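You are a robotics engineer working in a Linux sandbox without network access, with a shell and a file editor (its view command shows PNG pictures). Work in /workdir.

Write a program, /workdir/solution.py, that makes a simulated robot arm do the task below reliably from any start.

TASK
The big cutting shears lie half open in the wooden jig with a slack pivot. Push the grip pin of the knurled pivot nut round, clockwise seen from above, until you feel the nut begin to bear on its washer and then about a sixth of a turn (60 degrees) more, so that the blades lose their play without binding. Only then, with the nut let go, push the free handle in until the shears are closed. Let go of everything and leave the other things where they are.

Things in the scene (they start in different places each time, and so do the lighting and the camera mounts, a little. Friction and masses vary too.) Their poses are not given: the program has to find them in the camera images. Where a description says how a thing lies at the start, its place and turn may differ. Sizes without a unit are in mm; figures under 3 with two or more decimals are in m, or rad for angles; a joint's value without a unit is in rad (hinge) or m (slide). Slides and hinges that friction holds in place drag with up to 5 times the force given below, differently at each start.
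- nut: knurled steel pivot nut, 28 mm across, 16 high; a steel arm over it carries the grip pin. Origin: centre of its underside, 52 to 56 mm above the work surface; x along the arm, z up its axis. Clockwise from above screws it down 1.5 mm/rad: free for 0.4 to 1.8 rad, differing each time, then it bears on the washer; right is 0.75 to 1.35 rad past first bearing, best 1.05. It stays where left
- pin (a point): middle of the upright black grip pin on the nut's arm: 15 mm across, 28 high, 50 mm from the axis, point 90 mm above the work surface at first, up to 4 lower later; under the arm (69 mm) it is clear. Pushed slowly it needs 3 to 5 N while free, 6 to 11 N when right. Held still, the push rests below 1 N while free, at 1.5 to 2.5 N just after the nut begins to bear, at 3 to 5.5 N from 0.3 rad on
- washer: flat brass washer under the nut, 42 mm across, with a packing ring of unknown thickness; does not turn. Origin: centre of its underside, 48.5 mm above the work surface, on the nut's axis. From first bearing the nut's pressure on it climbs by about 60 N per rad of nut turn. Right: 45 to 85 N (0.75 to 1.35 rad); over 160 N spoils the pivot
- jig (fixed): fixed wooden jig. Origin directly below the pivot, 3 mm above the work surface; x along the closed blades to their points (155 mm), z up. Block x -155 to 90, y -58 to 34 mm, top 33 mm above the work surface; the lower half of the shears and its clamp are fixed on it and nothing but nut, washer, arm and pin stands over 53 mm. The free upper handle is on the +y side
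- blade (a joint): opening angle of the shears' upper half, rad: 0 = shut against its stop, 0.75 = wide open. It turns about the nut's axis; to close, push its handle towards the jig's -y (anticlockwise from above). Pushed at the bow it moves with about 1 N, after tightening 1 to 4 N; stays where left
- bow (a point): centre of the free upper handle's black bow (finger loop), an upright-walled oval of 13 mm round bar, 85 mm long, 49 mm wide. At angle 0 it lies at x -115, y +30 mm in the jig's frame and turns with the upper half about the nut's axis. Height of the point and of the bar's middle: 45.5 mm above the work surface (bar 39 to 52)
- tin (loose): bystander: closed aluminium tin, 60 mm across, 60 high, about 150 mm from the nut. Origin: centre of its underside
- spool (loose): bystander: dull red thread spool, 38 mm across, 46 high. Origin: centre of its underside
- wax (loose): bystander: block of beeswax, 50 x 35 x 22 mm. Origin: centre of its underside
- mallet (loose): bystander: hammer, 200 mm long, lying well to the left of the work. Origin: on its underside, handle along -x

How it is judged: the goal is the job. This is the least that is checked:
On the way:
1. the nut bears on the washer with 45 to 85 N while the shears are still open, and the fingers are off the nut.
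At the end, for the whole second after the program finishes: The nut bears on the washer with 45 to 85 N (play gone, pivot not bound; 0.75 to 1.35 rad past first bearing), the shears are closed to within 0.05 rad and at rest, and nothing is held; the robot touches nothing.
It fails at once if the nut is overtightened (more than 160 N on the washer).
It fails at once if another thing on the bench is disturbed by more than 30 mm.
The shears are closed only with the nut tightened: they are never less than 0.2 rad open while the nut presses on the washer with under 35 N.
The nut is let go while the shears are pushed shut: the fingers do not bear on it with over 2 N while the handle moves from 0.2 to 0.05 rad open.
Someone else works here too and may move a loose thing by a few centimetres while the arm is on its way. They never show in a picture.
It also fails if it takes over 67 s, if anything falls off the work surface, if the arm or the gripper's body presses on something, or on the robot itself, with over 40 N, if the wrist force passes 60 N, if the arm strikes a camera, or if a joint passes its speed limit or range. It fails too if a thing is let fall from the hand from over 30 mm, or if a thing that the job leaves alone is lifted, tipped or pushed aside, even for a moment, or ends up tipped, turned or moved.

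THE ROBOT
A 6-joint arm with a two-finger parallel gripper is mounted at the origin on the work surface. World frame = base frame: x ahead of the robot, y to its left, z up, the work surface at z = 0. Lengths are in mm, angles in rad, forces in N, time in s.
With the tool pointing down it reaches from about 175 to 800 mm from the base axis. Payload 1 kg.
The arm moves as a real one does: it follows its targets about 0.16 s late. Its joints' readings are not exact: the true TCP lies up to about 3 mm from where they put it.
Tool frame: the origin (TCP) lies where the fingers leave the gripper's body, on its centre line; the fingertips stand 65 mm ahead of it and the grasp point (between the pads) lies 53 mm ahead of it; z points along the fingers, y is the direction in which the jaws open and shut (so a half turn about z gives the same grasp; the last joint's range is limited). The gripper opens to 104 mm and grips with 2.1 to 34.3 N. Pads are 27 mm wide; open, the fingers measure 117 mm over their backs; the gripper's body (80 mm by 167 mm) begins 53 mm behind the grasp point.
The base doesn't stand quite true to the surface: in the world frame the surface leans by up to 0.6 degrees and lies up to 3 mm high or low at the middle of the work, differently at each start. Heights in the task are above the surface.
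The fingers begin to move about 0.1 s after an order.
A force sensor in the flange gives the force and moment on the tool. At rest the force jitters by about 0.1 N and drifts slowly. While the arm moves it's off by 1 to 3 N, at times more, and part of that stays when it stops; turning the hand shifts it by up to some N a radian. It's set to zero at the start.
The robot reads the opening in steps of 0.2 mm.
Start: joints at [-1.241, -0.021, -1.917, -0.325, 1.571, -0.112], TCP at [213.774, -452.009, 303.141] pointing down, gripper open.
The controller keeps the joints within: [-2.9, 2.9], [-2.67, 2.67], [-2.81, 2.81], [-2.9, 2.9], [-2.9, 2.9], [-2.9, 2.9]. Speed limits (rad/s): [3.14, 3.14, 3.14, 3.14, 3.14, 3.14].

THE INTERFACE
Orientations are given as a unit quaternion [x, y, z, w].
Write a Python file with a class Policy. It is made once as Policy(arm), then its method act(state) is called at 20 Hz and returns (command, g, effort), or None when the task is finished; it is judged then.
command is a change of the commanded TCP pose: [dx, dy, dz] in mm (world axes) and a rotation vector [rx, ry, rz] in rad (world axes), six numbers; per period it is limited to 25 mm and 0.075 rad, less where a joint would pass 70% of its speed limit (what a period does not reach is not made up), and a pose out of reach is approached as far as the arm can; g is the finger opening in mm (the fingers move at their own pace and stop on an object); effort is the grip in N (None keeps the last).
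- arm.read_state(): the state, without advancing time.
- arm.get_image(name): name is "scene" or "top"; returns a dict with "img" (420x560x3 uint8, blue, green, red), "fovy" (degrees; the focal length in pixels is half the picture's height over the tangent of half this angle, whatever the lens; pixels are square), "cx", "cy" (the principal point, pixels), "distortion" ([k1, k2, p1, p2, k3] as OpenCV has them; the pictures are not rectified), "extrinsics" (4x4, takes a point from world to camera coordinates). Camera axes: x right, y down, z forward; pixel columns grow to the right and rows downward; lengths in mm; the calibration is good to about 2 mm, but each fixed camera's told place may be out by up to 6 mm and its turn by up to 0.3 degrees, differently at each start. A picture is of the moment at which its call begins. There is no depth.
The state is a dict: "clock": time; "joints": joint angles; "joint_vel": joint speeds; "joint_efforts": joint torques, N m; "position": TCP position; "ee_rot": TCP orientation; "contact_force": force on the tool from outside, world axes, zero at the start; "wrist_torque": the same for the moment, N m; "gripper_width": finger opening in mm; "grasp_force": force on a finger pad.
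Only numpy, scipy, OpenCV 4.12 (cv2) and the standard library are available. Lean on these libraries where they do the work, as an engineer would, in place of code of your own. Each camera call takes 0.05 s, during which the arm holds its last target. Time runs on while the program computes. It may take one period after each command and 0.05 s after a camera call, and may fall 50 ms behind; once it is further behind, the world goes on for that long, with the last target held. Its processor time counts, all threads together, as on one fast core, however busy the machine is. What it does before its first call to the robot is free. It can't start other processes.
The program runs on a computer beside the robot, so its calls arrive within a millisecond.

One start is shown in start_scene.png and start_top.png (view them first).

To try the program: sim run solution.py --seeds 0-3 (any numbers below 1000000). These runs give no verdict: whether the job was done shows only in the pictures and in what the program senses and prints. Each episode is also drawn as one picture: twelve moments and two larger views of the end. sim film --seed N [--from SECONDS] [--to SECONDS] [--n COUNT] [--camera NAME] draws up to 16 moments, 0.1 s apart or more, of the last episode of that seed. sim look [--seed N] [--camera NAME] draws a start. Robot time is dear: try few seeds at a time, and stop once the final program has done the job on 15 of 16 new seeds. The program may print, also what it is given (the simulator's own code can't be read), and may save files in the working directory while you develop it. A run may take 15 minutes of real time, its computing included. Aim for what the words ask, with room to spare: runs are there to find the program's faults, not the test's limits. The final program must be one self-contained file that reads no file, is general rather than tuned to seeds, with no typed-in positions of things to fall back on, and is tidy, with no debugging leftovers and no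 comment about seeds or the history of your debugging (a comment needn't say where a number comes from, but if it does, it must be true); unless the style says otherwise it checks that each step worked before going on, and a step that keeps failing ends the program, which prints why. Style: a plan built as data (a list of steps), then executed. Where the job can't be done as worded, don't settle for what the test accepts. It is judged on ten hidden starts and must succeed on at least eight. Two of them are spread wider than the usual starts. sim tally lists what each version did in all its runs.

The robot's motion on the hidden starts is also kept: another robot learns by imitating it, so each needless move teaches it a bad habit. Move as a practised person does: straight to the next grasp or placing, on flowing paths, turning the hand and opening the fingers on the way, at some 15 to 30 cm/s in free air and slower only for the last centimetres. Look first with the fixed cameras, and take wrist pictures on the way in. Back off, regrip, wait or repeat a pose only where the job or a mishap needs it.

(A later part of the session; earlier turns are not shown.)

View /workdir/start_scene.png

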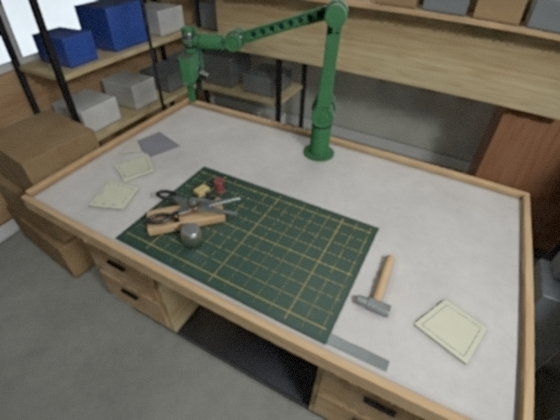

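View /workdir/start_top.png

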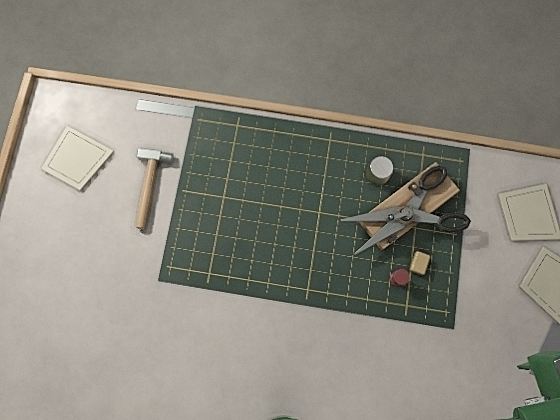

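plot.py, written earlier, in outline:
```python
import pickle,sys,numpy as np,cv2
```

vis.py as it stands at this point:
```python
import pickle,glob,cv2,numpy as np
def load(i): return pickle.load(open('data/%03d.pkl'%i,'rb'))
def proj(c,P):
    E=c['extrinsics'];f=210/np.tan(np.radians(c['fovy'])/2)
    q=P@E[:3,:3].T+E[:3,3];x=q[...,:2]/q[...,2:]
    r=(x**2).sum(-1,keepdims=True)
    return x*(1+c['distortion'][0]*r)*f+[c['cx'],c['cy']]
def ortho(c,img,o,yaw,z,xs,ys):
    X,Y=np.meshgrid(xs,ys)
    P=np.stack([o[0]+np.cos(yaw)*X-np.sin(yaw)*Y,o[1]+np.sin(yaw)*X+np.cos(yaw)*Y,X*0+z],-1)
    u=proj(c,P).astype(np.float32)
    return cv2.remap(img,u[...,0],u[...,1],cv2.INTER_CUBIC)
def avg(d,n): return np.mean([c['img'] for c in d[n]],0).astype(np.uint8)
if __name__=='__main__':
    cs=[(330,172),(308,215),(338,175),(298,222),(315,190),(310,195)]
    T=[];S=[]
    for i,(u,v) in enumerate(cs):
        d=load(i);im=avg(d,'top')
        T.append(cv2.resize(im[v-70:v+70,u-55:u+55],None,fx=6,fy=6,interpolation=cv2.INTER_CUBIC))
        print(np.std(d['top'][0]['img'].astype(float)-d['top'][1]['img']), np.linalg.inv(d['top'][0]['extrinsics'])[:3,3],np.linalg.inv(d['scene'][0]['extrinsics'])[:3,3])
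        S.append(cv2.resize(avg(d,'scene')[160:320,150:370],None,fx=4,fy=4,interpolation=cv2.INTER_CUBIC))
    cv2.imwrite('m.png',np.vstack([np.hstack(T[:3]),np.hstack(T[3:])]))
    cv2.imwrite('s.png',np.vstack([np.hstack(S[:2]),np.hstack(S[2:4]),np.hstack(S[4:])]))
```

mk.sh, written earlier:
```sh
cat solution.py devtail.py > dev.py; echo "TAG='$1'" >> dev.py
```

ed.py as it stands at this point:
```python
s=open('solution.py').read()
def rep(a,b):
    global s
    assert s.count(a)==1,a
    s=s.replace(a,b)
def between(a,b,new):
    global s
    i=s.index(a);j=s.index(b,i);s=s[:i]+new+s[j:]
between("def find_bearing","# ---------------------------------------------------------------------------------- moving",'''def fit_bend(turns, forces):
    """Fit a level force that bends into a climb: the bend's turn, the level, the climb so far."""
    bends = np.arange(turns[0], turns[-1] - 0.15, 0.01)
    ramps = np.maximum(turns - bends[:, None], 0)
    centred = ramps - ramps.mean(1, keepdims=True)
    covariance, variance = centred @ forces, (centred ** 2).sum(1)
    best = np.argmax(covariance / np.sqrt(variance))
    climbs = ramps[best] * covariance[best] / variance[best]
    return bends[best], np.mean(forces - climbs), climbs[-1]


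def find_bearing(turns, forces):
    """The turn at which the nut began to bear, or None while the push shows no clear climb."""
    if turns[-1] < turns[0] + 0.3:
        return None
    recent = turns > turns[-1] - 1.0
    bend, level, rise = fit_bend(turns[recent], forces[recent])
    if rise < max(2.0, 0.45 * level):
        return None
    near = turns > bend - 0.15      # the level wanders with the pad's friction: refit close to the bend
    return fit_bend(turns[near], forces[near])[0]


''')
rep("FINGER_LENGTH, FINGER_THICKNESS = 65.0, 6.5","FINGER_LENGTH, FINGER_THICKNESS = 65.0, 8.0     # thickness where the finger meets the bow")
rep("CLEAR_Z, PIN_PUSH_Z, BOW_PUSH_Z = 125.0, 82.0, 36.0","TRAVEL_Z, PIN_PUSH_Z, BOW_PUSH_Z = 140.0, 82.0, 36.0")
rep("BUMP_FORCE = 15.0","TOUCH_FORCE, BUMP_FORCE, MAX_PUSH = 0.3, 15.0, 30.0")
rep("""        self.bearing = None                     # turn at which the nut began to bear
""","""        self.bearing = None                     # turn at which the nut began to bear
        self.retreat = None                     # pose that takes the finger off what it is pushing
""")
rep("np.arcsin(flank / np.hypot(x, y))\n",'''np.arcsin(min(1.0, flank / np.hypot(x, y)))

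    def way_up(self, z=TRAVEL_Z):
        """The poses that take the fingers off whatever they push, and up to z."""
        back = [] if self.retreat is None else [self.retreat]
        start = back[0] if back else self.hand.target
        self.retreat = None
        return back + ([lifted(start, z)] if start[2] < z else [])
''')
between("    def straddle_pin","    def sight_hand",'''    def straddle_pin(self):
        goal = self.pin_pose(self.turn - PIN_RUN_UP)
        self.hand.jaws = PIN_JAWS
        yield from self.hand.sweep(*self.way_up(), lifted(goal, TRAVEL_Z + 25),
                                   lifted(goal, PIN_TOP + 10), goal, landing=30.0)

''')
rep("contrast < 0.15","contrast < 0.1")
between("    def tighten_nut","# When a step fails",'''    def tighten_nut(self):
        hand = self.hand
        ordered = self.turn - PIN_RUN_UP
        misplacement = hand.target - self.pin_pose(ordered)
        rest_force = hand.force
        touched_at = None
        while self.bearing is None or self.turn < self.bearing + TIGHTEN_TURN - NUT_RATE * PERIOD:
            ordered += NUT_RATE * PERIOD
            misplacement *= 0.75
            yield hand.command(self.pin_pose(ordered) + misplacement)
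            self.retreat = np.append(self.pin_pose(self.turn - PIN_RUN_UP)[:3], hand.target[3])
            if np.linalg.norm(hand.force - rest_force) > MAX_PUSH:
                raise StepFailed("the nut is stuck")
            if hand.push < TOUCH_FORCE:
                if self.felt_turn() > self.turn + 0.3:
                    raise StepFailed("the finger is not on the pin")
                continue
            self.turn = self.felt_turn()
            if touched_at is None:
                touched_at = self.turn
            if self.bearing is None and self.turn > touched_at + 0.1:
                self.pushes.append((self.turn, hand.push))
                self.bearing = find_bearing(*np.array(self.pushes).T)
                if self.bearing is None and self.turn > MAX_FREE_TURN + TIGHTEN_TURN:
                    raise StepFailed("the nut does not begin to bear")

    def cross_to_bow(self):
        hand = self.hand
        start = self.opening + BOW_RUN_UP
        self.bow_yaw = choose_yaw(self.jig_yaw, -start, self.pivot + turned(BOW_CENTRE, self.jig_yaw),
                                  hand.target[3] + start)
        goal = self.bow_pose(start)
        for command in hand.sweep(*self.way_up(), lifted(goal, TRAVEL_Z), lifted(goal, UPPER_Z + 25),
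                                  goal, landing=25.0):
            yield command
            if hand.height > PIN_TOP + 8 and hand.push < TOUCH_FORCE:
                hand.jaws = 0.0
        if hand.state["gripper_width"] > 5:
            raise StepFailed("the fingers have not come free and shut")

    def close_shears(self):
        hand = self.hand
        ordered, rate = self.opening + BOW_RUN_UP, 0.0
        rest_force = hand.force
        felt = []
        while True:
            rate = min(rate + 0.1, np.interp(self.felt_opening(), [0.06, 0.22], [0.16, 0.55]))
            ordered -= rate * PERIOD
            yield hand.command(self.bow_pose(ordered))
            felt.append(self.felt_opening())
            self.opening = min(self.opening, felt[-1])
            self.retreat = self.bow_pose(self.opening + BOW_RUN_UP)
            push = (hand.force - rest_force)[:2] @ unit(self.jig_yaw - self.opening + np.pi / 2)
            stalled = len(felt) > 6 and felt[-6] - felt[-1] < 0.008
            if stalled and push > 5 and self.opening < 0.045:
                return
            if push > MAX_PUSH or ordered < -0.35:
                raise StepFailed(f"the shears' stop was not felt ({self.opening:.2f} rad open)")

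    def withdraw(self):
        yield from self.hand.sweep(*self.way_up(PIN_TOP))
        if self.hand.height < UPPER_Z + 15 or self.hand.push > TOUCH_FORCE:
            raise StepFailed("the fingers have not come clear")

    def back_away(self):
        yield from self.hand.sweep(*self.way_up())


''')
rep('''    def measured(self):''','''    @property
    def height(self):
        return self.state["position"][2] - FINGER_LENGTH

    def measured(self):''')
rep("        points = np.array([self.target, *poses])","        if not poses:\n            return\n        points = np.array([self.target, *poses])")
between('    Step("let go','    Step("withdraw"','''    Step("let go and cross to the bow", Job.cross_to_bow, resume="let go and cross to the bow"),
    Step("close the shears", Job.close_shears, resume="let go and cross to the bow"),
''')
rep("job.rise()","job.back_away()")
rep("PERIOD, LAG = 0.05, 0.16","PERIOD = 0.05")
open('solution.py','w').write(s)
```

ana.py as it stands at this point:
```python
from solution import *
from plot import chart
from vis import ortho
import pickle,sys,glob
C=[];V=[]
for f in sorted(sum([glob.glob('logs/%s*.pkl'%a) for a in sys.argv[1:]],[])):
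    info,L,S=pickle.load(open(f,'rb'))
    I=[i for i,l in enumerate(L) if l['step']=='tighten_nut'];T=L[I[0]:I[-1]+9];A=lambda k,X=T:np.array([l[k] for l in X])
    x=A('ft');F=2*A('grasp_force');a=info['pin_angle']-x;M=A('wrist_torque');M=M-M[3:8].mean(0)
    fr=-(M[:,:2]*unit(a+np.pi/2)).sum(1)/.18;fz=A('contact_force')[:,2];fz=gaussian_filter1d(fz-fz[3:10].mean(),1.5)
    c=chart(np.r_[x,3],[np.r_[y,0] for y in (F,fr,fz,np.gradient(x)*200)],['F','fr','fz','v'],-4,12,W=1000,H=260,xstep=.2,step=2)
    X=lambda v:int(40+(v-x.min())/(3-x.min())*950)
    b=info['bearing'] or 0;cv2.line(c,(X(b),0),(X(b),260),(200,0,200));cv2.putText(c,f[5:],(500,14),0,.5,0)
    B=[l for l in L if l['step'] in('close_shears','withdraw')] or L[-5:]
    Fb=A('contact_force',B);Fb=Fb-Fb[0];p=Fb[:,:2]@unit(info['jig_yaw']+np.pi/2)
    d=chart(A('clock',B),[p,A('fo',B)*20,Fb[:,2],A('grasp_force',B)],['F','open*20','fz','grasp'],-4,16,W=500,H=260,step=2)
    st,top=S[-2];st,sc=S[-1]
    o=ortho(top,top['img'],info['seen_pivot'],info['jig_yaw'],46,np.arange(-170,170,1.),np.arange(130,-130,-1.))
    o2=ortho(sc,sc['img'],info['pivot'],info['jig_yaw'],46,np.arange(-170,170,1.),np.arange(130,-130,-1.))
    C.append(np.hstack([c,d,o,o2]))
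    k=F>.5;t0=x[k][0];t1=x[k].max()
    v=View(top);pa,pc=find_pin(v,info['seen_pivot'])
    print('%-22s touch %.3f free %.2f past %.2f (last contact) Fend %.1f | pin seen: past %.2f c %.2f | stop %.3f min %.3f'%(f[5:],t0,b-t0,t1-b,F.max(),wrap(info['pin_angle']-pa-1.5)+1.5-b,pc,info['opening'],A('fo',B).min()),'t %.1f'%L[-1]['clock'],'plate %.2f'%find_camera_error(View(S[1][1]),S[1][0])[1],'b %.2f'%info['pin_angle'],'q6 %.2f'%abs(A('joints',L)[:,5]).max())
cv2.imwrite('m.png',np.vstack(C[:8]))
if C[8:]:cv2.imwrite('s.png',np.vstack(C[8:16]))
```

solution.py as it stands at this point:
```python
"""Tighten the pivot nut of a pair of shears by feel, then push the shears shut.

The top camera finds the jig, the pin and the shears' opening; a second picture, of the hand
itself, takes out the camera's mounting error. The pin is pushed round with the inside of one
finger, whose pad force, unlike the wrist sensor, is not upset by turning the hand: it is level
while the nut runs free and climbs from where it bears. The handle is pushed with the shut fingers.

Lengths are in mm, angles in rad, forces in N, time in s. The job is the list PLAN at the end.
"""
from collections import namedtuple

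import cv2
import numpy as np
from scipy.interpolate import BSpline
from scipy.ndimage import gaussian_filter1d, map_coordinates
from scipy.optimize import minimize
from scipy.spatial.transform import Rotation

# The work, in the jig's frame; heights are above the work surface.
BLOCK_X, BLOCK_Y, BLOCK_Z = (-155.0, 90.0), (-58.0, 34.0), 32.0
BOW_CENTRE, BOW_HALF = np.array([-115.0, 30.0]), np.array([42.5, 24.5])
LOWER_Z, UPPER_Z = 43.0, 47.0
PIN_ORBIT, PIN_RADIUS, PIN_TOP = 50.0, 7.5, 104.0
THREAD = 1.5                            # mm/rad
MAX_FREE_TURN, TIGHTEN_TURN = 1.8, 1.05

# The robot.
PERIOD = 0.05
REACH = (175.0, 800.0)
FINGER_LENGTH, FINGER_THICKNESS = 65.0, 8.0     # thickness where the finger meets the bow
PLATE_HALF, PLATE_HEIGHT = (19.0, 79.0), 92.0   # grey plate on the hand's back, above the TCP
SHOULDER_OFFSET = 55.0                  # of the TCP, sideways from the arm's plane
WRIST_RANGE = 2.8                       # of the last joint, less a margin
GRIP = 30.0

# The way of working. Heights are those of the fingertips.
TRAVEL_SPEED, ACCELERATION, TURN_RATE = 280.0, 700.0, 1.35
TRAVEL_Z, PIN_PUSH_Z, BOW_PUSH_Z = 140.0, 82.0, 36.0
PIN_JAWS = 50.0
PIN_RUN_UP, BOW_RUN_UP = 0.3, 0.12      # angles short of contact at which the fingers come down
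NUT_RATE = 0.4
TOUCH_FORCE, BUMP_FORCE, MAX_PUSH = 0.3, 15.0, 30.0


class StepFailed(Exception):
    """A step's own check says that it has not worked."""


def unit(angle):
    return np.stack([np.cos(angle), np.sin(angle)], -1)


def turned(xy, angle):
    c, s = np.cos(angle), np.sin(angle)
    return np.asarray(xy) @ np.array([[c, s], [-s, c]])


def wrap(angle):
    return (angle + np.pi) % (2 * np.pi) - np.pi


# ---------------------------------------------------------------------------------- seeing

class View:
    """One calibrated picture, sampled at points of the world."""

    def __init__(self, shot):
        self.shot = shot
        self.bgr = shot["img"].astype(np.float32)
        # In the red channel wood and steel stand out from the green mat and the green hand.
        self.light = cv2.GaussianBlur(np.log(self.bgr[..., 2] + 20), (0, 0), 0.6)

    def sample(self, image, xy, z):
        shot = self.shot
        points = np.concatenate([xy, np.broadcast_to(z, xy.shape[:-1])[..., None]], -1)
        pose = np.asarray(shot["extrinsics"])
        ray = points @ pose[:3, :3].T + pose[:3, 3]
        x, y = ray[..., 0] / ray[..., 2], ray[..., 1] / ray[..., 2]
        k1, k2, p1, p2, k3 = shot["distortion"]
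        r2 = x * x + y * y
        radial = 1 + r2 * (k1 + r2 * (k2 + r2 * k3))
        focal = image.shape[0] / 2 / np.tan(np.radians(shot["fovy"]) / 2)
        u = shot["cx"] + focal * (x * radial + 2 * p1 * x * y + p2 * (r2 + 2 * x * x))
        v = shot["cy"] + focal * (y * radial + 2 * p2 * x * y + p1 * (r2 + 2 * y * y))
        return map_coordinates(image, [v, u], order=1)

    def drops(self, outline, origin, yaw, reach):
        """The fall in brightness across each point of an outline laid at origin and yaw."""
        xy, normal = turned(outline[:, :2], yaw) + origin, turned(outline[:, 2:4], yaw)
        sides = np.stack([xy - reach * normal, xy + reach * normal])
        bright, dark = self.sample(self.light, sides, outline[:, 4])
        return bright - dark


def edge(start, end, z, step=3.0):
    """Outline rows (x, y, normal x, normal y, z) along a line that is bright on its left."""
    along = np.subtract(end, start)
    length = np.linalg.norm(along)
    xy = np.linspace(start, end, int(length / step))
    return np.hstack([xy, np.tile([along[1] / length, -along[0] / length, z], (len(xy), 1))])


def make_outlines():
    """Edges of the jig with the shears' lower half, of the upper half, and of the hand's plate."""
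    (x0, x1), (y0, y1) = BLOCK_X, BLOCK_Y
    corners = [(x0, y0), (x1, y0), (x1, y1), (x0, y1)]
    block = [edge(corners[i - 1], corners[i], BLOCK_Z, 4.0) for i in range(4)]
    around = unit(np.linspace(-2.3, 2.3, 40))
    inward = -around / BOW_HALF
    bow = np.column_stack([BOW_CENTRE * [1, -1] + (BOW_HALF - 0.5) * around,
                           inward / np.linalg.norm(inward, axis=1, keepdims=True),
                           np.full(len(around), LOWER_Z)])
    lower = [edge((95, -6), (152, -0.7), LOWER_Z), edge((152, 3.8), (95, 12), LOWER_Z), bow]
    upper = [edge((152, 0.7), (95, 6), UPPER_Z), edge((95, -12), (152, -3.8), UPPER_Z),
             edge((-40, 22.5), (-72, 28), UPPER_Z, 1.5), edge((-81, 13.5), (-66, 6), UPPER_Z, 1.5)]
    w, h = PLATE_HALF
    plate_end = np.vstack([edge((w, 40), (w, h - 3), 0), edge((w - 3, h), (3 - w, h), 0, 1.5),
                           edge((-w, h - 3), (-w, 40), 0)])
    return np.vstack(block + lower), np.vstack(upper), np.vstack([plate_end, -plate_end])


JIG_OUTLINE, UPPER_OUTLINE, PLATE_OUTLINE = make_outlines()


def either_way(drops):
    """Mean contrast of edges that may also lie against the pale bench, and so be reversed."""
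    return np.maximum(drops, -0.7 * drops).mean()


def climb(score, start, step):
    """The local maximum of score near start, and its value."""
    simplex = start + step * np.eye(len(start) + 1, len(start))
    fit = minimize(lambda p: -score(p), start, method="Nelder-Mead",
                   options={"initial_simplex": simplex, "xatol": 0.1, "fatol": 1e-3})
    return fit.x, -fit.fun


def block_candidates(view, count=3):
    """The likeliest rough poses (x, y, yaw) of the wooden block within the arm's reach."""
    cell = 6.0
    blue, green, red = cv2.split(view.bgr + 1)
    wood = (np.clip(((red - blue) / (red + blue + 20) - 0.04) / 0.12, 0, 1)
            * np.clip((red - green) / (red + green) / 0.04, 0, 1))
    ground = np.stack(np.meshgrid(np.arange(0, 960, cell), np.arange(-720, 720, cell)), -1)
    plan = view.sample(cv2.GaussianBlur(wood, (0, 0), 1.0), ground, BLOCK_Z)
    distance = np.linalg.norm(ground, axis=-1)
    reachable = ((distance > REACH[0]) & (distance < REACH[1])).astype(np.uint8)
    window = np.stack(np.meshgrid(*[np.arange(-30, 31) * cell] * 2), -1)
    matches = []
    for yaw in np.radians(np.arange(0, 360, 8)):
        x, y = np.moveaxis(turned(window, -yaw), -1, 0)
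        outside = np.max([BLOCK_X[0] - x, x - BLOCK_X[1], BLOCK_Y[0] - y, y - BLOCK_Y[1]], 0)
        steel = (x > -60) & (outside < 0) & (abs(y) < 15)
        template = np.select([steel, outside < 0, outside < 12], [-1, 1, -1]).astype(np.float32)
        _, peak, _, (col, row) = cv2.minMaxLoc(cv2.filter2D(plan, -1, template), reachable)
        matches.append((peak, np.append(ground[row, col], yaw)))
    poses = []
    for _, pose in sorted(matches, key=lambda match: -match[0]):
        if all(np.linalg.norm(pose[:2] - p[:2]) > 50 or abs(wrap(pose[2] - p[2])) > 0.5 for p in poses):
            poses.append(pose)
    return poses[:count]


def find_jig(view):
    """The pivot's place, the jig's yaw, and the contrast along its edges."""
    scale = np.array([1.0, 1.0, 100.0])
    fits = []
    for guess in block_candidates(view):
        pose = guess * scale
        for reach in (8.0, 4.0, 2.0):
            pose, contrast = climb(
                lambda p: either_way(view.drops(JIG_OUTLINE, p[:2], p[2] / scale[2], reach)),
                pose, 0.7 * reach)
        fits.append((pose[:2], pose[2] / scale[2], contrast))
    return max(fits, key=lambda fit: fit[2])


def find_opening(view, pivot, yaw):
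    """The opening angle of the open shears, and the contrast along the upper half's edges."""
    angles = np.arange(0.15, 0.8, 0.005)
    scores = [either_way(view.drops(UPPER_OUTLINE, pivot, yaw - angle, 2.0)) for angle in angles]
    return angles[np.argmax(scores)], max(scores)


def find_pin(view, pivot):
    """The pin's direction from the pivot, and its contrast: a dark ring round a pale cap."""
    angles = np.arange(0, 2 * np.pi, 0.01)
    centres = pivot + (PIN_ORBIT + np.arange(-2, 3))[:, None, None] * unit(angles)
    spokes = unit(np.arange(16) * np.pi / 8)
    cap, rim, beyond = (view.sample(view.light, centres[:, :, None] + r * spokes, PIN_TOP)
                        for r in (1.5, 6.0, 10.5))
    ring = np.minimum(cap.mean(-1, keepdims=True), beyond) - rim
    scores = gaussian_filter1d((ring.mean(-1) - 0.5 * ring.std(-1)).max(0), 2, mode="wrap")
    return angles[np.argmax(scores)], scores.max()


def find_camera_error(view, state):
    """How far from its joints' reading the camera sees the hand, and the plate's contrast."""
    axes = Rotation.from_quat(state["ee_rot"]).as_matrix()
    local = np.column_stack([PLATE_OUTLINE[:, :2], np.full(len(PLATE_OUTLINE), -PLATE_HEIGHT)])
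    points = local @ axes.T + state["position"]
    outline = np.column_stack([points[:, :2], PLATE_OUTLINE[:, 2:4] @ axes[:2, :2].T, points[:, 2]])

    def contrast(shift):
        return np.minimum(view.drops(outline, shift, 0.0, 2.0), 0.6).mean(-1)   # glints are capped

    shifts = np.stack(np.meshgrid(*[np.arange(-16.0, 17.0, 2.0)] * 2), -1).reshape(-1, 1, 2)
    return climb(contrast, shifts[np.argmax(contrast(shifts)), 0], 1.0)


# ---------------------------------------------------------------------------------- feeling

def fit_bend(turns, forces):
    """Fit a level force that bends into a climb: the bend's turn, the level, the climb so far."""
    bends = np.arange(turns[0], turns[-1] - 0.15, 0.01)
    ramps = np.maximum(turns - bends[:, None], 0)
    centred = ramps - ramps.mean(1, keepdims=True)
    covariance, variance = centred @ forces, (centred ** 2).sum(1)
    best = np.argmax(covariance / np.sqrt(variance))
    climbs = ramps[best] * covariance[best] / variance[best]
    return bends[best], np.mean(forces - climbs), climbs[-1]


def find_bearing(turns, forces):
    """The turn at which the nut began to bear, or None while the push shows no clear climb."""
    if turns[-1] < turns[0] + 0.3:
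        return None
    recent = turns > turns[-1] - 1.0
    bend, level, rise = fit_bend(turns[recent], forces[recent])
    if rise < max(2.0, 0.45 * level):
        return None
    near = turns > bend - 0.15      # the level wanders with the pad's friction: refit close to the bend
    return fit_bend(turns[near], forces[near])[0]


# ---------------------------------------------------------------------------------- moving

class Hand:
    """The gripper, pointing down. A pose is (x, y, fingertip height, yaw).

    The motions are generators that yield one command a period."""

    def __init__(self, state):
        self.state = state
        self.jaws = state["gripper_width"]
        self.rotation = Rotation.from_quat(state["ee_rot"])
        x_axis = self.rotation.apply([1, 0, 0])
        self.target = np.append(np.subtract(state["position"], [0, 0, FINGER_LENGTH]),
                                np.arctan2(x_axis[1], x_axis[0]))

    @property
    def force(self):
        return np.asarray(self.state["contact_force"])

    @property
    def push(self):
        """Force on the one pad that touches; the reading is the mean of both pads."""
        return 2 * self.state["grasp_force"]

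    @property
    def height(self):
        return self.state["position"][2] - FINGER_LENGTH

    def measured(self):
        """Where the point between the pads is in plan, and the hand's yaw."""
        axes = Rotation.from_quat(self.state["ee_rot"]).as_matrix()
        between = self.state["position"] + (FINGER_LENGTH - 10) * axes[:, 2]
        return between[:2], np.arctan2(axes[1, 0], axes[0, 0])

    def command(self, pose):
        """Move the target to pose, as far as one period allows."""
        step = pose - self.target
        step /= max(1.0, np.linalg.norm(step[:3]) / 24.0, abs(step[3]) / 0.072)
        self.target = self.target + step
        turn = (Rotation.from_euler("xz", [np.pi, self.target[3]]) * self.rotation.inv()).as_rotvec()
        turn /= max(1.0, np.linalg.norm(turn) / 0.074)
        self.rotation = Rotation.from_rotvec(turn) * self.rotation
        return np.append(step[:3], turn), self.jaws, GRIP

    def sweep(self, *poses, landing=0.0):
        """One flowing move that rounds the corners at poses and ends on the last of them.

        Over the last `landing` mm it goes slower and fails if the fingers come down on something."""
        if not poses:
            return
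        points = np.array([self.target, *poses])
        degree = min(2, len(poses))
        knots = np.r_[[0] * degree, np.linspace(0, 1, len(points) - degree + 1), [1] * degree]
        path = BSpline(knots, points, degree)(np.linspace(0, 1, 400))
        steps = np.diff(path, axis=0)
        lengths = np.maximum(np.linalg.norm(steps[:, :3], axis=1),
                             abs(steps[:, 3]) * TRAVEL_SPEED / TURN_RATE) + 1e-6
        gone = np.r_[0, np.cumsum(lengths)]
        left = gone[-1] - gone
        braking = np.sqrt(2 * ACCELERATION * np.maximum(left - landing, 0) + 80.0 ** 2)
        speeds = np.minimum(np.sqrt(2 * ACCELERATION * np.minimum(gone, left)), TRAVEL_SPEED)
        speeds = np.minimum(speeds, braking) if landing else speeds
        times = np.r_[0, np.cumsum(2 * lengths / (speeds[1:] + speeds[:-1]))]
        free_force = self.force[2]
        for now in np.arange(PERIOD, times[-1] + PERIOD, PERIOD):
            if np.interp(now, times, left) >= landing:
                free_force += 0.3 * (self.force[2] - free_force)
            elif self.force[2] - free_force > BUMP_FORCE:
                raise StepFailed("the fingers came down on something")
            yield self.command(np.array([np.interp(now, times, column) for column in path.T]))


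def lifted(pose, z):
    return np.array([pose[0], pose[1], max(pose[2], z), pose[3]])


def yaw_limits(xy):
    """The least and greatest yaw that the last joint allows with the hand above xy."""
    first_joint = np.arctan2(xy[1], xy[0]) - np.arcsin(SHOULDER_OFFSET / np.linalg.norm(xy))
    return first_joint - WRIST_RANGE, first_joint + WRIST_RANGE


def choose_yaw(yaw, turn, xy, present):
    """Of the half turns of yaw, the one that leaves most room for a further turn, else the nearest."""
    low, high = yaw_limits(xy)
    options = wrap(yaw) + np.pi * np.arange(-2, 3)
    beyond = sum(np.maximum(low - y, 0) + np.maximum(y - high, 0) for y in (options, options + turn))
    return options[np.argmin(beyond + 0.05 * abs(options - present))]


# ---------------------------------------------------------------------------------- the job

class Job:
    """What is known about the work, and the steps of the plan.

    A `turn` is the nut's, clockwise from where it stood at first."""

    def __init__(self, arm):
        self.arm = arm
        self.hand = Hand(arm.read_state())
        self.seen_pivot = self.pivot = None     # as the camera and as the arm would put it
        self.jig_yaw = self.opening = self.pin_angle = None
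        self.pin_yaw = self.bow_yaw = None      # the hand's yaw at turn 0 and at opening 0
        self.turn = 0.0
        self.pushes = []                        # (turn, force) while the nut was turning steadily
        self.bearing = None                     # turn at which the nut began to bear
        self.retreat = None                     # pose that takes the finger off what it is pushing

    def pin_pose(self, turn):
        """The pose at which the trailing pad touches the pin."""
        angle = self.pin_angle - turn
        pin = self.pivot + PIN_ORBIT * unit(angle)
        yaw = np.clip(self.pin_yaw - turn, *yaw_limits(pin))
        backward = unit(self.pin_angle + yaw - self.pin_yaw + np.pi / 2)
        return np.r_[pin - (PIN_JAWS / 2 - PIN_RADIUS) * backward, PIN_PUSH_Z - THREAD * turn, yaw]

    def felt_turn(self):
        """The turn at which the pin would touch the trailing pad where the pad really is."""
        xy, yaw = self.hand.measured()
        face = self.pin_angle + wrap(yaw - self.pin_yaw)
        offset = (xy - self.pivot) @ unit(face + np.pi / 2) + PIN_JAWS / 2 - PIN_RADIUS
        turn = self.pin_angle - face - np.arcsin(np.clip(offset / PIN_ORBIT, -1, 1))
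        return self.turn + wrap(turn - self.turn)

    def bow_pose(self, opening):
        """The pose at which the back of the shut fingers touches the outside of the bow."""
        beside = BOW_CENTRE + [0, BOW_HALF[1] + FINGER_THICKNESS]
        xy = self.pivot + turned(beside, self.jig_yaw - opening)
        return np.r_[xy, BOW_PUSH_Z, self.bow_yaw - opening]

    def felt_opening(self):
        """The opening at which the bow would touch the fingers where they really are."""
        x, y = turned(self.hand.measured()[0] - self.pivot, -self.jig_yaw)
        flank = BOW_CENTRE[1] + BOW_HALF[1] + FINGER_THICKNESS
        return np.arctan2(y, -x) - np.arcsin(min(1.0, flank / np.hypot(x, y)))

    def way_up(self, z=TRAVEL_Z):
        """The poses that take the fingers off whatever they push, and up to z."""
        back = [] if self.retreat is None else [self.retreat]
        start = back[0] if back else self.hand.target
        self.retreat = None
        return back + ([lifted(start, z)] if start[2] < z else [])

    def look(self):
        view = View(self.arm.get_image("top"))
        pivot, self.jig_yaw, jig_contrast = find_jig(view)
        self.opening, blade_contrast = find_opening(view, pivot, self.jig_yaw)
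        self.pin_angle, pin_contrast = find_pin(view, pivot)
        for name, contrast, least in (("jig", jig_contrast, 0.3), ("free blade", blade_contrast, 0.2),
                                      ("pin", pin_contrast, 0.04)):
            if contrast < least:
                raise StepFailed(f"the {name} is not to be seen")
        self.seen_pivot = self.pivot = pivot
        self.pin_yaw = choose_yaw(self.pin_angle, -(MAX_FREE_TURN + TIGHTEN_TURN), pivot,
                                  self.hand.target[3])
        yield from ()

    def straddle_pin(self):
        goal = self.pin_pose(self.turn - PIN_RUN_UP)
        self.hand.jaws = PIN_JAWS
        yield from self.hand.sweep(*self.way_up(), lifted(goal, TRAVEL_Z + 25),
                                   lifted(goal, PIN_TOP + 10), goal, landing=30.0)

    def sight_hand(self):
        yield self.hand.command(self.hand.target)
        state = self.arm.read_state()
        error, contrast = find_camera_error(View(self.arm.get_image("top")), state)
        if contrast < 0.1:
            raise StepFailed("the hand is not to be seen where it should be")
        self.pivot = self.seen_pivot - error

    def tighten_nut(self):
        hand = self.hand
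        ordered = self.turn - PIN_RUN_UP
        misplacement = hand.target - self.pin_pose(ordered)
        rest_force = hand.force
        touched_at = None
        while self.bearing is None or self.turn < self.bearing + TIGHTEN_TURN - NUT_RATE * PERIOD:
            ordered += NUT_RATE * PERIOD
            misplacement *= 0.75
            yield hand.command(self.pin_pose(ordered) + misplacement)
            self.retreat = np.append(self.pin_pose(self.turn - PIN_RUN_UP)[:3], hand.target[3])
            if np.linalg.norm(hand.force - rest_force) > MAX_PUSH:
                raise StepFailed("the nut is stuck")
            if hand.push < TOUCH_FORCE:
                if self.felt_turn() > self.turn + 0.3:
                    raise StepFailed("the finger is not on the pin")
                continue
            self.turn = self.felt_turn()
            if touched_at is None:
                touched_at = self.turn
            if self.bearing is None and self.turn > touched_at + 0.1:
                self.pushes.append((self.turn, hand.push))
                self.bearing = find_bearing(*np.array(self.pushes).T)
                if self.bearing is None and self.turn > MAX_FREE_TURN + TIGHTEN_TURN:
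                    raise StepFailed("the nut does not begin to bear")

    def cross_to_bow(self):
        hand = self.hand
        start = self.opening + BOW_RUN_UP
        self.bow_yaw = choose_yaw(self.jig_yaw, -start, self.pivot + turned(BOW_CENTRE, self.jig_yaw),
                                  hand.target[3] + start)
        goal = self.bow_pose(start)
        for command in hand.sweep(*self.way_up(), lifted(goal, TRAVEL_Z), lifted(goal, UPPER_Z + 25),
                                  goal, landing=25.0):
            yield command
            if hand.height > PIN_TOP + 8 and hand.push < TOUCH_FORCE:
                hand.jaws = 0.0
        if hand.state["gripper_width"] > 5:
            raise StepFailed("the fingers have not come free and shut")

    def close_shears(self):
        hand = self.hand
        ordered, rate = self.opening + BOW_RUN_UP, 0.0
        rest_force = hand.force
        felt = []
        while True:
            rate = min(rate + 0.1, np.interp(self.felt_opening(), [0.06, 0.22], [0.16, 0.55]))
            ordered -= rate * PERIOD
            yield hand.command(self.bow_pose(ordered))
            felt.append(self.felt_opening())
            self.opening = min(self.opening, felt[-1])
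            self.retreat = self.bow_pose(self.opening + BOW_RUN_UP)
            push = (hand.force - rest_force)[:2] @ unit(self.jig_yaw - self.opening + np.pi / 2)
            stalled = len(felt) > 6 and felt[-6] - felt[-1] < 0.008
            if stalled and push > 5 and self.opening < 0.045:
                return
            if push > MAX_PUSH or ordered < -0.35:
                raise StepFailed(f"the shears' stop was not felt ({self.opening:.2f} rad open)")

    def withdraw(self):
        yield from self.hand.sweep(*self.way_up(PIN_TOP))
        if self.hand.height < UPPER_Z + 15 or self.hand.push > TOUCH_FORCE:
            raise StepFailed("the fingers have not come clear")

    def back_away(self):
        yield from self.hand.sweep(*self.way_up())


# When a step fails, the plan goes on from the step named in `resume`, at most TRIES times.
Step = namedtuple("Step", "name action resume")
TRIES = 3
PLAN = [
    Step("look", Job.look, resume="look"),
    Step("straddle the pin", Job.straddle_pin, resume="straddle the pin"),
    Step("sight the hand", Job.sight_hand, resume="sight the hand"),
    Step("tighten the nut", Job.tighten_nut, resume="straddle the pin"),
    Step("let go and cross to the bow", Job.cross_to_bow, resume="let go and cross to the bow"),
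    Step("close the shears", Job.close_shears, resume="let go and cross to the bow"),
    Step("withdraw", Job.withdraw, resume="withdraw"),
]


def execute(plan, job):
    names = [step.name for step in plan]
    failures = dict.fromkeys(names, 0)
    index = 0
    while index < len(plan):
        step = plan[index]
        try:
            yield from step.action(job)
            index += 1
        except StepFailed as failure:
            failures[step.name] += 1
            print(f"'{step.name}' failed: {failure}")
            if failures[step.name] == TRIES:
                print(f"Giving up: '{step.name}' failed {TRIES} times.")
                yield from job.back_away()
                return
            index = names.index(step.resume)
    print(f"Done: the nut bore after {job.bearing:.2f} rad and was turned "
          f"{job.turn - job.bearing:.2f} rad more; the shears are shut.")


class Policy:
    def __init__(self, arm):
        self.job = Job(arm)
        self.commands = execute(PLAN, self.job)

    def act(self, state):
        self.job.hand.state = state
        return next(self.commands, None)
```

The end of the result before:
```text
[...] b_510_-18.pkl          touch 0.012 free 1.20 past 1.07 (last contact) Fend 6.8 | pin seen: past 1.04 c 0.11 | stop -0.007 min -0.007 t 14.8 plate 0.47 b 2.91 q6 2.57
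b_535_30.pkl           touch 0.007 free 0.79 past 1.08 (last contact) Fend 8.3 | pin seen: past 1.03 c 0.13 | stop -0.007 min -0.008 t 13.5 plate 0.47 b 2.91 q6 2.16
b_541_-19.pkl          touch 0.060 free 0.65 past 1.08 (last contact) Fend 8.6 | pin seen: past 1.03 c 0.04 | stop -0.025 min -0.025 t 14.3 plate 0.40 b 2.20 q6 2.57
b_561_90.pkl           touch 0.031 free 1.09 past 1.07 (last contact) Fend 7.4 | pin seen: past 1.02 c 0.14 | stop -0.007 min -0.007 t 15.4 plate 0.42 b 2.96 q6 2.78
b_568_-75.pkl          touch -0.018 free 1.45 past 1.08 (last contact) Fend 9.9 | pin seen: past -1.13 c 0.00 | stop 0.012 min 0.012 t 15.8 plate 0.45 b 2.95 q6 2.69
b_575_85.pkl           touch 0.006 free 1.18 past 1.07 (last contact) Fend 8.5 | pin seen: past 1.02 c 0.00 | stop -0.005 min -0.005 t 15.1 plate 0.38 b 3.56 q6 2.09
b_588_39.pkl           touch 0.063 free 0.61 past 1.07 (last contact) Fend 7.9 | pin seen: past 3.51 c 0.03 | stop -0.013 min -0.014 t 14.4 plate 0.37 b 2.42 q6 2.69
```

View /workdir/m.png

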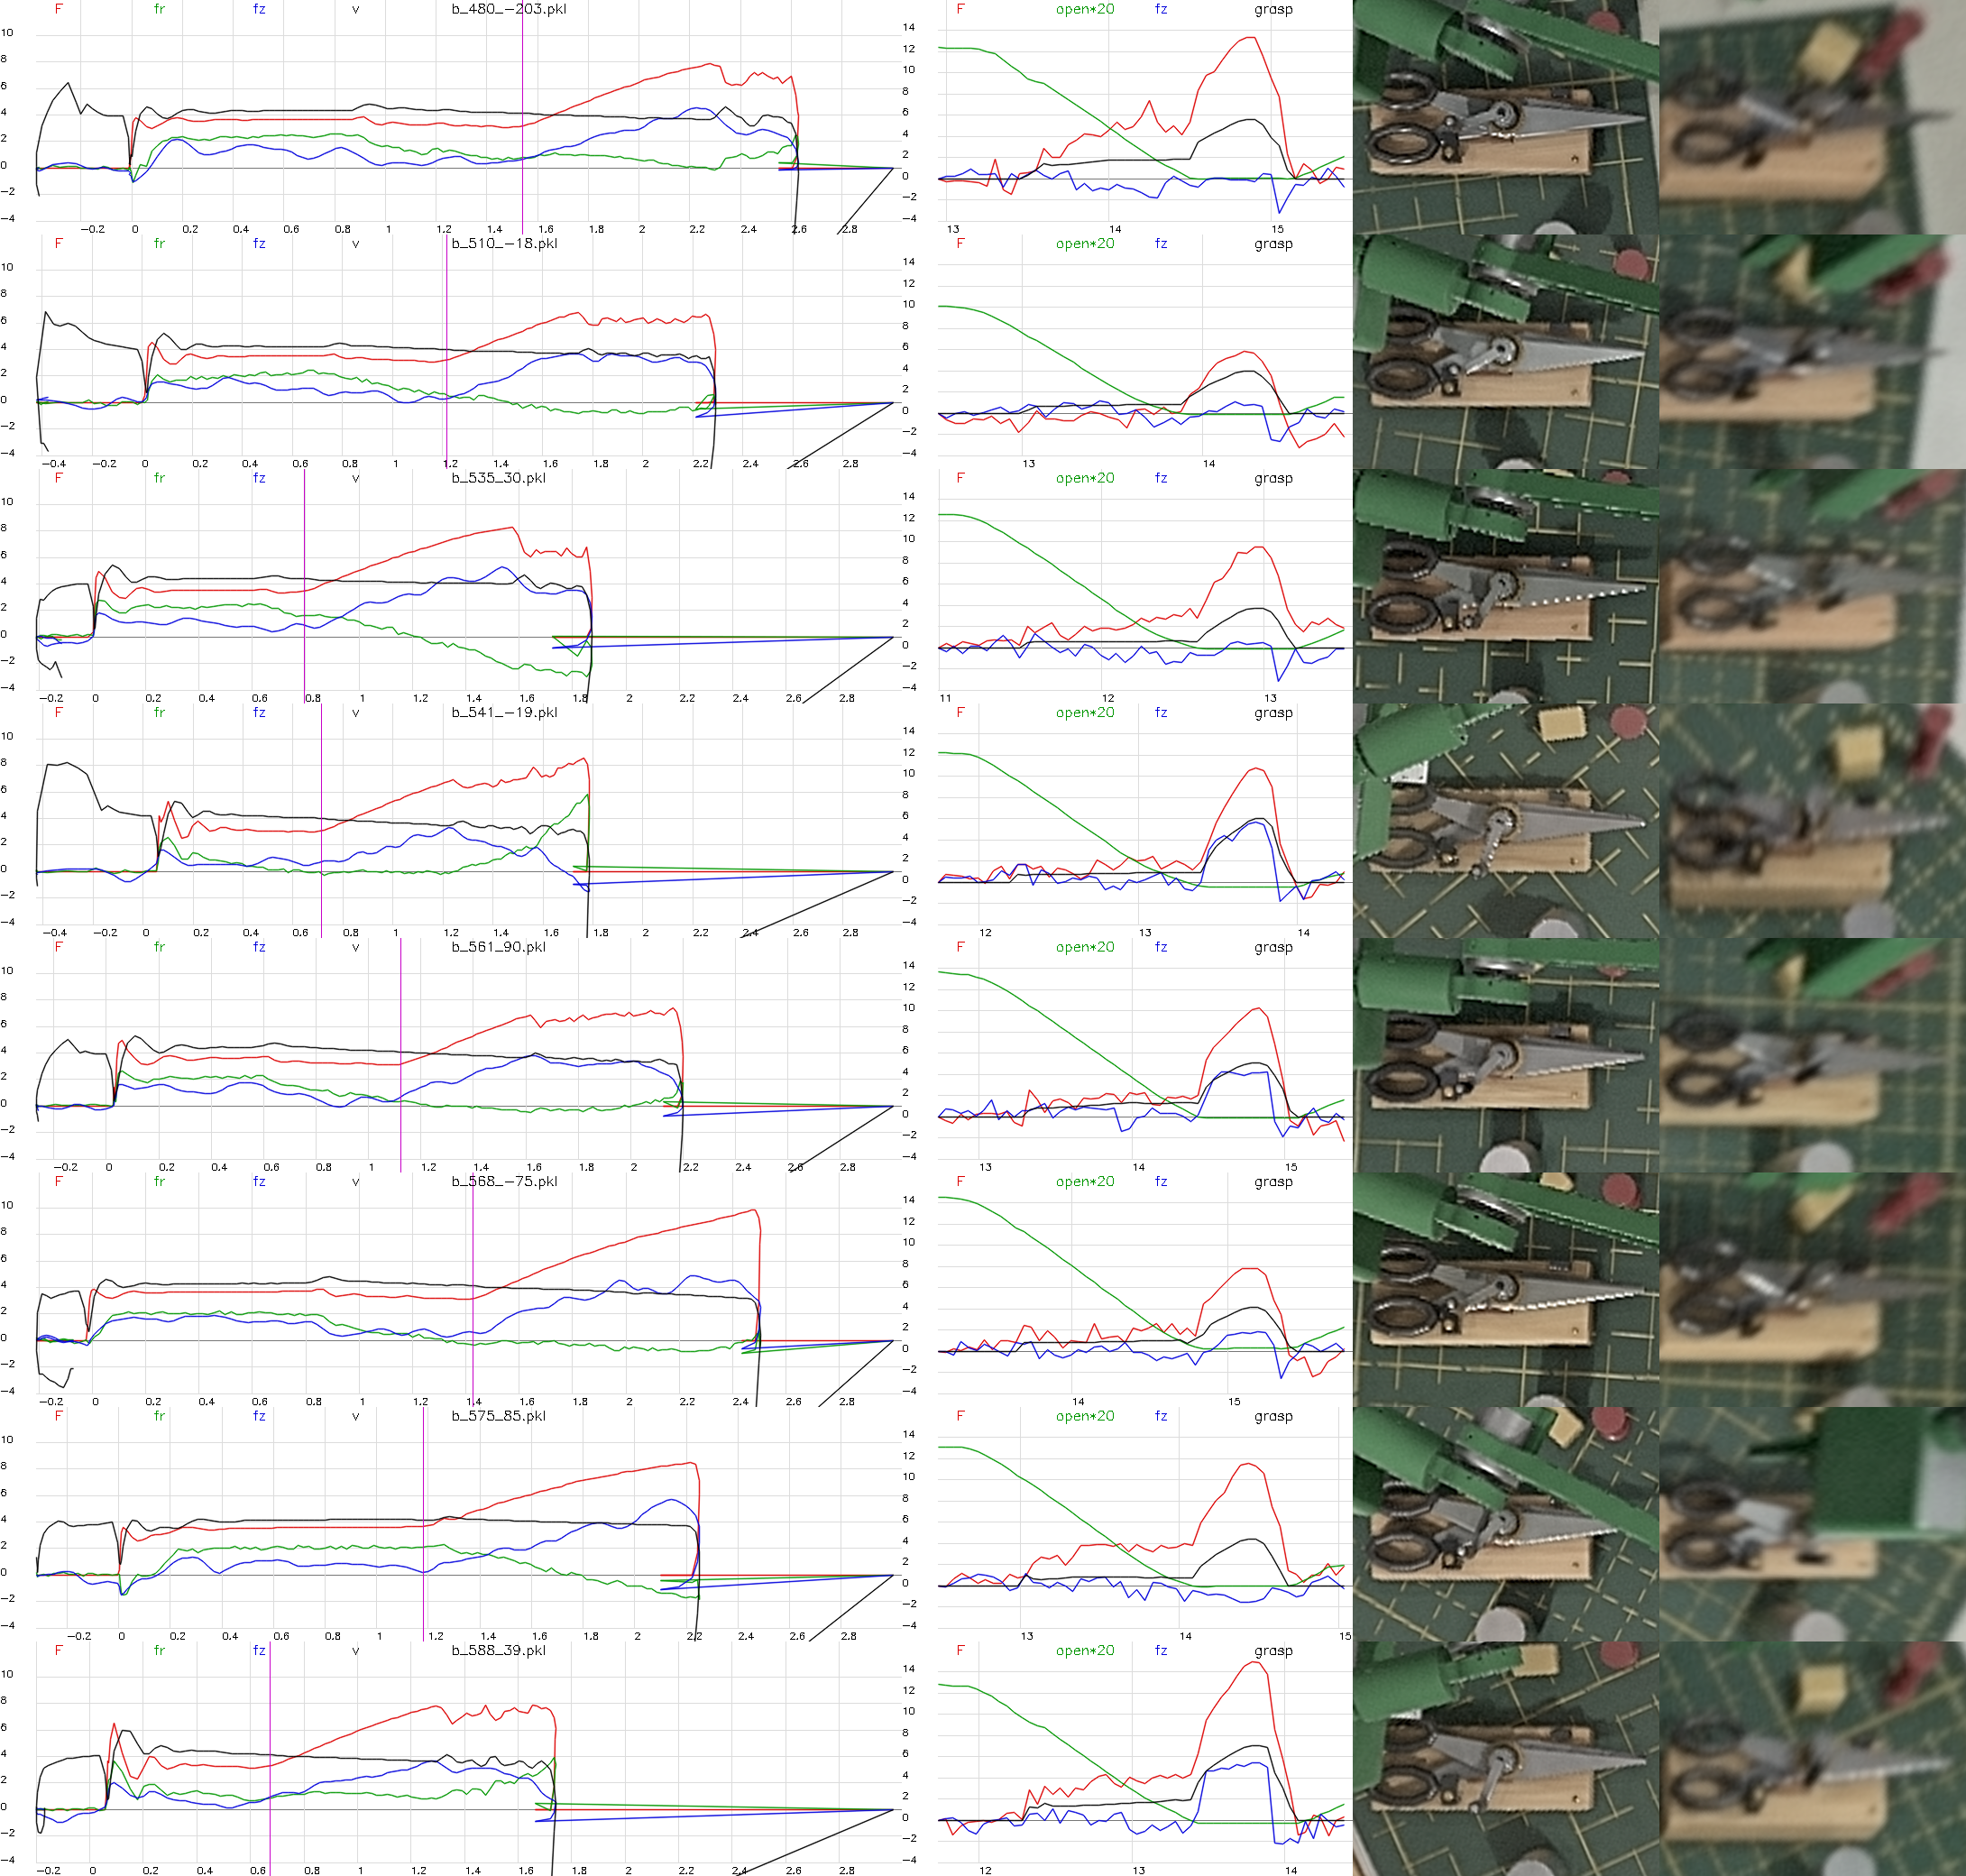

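```bash
cd /workdir; cat > ed2.py <<'E'
exec(open('ed.py').read().split('between("def find_bearing"')[0])
between("    def straddle_pin","    def tighten_nut",'''    def approach_pin(self):
        """Head for the pin and hand over, still under way, just above it."""
        hand = self.hand
        goal = self.pin_pose(self.turn - PIN_RUN_UP)
        hand.jaws = PIN_JAWS
        for command in hand.sweep(*self.way_up(), lifted(goal, TRAVEL_Z + 25), lifted(goal, PIN_TOP + 10),
                                  goal, landing=50.0):
            yield command
            if np.linalg.norm(hand.target[:3] - goal[:3]) < SIGHTING_DISTANCE and hand.height > PIN_TOP:
                return
        raise StepFailed("the hand did not get above the pin")

    def sight_hand(self):
        state = self.arm.read_state()
        error, contrast = find_camera_error(View(self.arm.get_image("top")), state)
        if contrast < 0.1:
            raise StepFailed("the hand is not to be seen where it should be")
        self.pivot = self.seen_pivot - error

    def straddle_pin(self):
        goal = self.pin_pose(self.turn - PIN_RUN_UP)
        yield from self.hand.sweep(lifted(goal, PIN_TOP + 8), goal, landing=45.0)

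''')
rep("        yield from ()\n","")
rep("yield from step.action(job)","yield from step.action(job) or ()       # the steps that only look give no commands")
rep("""        misplacement = hand.target - self.pin_pose(ordered)
""","")
rep("""            misplacement *= 0.75
""","")
rep("self.pin_pose(ordered) + misplacement","self.pin_pose(ordered)")
rep("PIN_RUN_UP, BOW_RUN_UP = 0.3, 0.12 ","PIN_RUN_UP, BOW_RUN_UP = 0.22, 0.12")
rep("PIN_JAWS = 50.0","LANDING_SPEED = 90.0\nSIGHTING_DISTANCE = 52.0\nPIN_JAWS = 50.0")
rep("80.0 ** 2","LANDING_SPEED ** 2")
rep("""        speeds = np.minimum(np.sqrt(2 * ACCELERATION * np.minimum(gone, left)), TRAVEL_SPEED)
""","""        rolling = self.speed ** 2 if keep_speed else 0.0
        speeds = np.sqrt(np.minimum(rolling + 2 * ACCELERATION * gone, 2 * ACCELERATION * left))
        speeds = np.minimum(speeds, TRAVEL_SPEED)
""".replace("""        rolling = self.speed ** 2 if keep_speed else 0.0
""","").replace("rolling","entry_speed ** 2"))
rep("*poses, landing=0.0)","*poses, landing=0.0, entry_speed=0.0)")
rep("goal, landing=45.0)","goal, landing=np.inf,\n                                   entry_speed=LANDING_SPEED)")
rep("len(felt) > 6 and felt[-6] - felt[-1] < 0.008","len(felt) > 4 and felt[-4] - felt[-1] < 0.005")
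between('    Step("straddle','    Step("let go','''    Step("approach the pin", Job.approach_pin, resume="approach the pin"),
    Step("sight the hand", Job.sight_hand, resume="sight the hand"),
    Step("straddle the pin", Job.straddle_pin, resume="approach the pin"),
    Step("tighten the nut", Job.tighten_nut, resume="approach the pin"),
''')
open('solution.py','w').write(s)
E
python3 ed2.py
# dev only: a second, still sighting for comparison
sh mk.sh c; cat >> dev.py <<'E'
_t=Job.tighten_nut
def tighten_nut(self):
    for _ in range(6): yield self.hand.command(self.hand.target)
    st=self.arm.read_state();print('still',find_camera_error(View(self.arm.get_image('top')),st))
    yield from _t(self)
PLAN[4]=PLAN[4]._replace(action=tighten_nut)
E
sim run dev.py --seeds 102-103 | grep -v drawn; python3 ana.py c_
cat > mot.py <<'E'
from solution import *
from plot import chart
import pickle,sys,glob
C=[]
for f in sorted(sum([glob.glob('logs/%s*.pkl'%a) for a in sys.argv[1:]],[]))[:4]:
    info,L,S=pickle.load(open(f,'rb'));A=lambda k:np.array([l[k] for l in L])
    t=A('clock');p=A('position');v=np.linalg.norm(np.gradient(p,t,axis=0),axis=1)
    C.append(chart(t,[v,p[:,2]-65,A('gripper_width'),A('grasp_force')*20,abs(A('joint_vel')[:,5])*100],['speed','z','w','pad*10','q6v*100'],0,320,step=40,H=360))
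    print(S[1][0]['position'][2]-65,S[1][0]['clock'],S[1][0]['joint_vel'].round(2))
cv2.imwrite('s.png',np.vstack(C))
E
python3 mot.py c_
cat > t6.py <<'E'
from solution import *
from vis import load,proj
c=dict(load(0)['top'][0]);c['img']=cv2.imread('start_top.png')
f=210/np.tan(np.radians(c['fovy'])/2);K=np.array([[f,0,c['cx']],[0,f,c['cy']],[0,0,1]])
E=c['extrinsics']
ok,r,t=cv2.solvePnP(np.array([[745,360,2],[745,-360,2],[325,-360,2],[325,360,2.]]),np.array([[195,106],[470,149],[453.5,328],[158.5,280.]]),K,c['distortion'],cv2.Rodrigues(E[:3,:3])[0],E[:3,3:].copy(),True)
E=np.eye(4);E[:3,:3]=cv2.Rodrigues(r)[0];E[:3,3]=t[:,0];c['extrinsics']=E
def run(c):
    v=View(c);p,y,f=find_jig(v);a,fa=find_opening(v,p,y);b,fb=find_pin(v,p);return np.array([*p,y,a,wrap(b-y),f,fa,fb])
np.set_printoptions(precision=2,suppress=True,linewidth=200)
print('start_top',run(c))
for name,fn in [('dark',lambda i:i*.55),('bright',lambda i:i*1.5),('warm',lambda i:i*[.85,1,1.12]),('cool',lambda i:i*[1.12,1,.9]),('blur',lambda i:cv2.GaussianBlur(i,(0,0),.7))]:
    D=[];S=[]
    for i in range(16):
        c=load(i)['top'][0];r0=run(c);c['img']=np.clip(fn(c['img'].astype(float)),0,255).astype(np.uint8);r=run(c);D.append(abs(r-r0)[:5]);S.append(r[5:])
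    print(name,np.max(D,0),np.min(S,0),np.sum(np.array(D)[:,0]>5))
E
python3 t6.py
```

View /workdir/s.png

```text
seed 102: ran (15.83 s, 0.13 s of it while the program computed)
  peaks (forces smoothed over 0.04 s; joint_speed as a share of its limit): {'wrist_N': 14.85, 'joint_speed': 0.38}
  printed:
    still (array([7.10546875, 5.2734375 ]), np.float64(0.3762214183807373))
    Done: the nut bore after 0.68 rad and was turned 1.04 rad more; the shears are shut.
    /workdir/logs/c_588_39.pkl [7.2 4.9] open -0.008
seed 103: ran (17.4 s, 0.15 s of it while the program computed)
  peaks (forces smoothed over 0.04 s; joint_speed as a share of its limit): {'wrist_N': 8.88, 'joint_speed': 0.48}
  printed:
    still (array([ 0.4989624 , 11.84655762]), np.float64(0.4514765739440918))
    Done: the nut bore after 1.44 rad and was turned 1.04 rad more; the shears are shut.
    /workdir/logs/c_568_-75.pkl [ 0.6 11.1] open 0.016
2 run
c_568_-75.pkl          touch -0.032 free 1.47 past 1.07 (last contact) Fend 8.0 | pin seen: past -1.14 c 0.00 | stop 0.016 min 0.016 t 16.0 plate 0.47 b 2.95 q6 2.72
c_588_39.pkl           touch 0.050 free 0.63 past 1.07 (last contact) Fend 8.0 | pin seen: past 3.50 c 0.03 | stop -0.008 min -0.010 t 14.4 plate 0.37 b 2.42 q6 2.61
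147.1559419831439 2.35 [ 0.23  0.33  0.06 -0.26 -0.   -0.07]
149.52153915120758 3.2833 [ 0.23  0.35  0.2  -0.15  0.01 -0.62]
start_top [ 558.62 -188.96    2.36    0.48   -0.44    0.57    0.52    0.35]
dark [0.33 0.15 0.   0.01 0.  ] [0.36 0.39 0.09] 0
bright [0.2  0.16 0.   0.   0.01] [0.43 0.5  0.12] 0
warm [521.8  753.26   1.34   0.42   2.15] [ 0.18  0.23 -0.  ] 10
cool [147.6   76.07   3.14   0.36   1.85] [ 0.18  0.14 -0.03] 4
blur [0.92 0.32 0.   0.01 0.01] [0.31 0.35 0.03] 0
```

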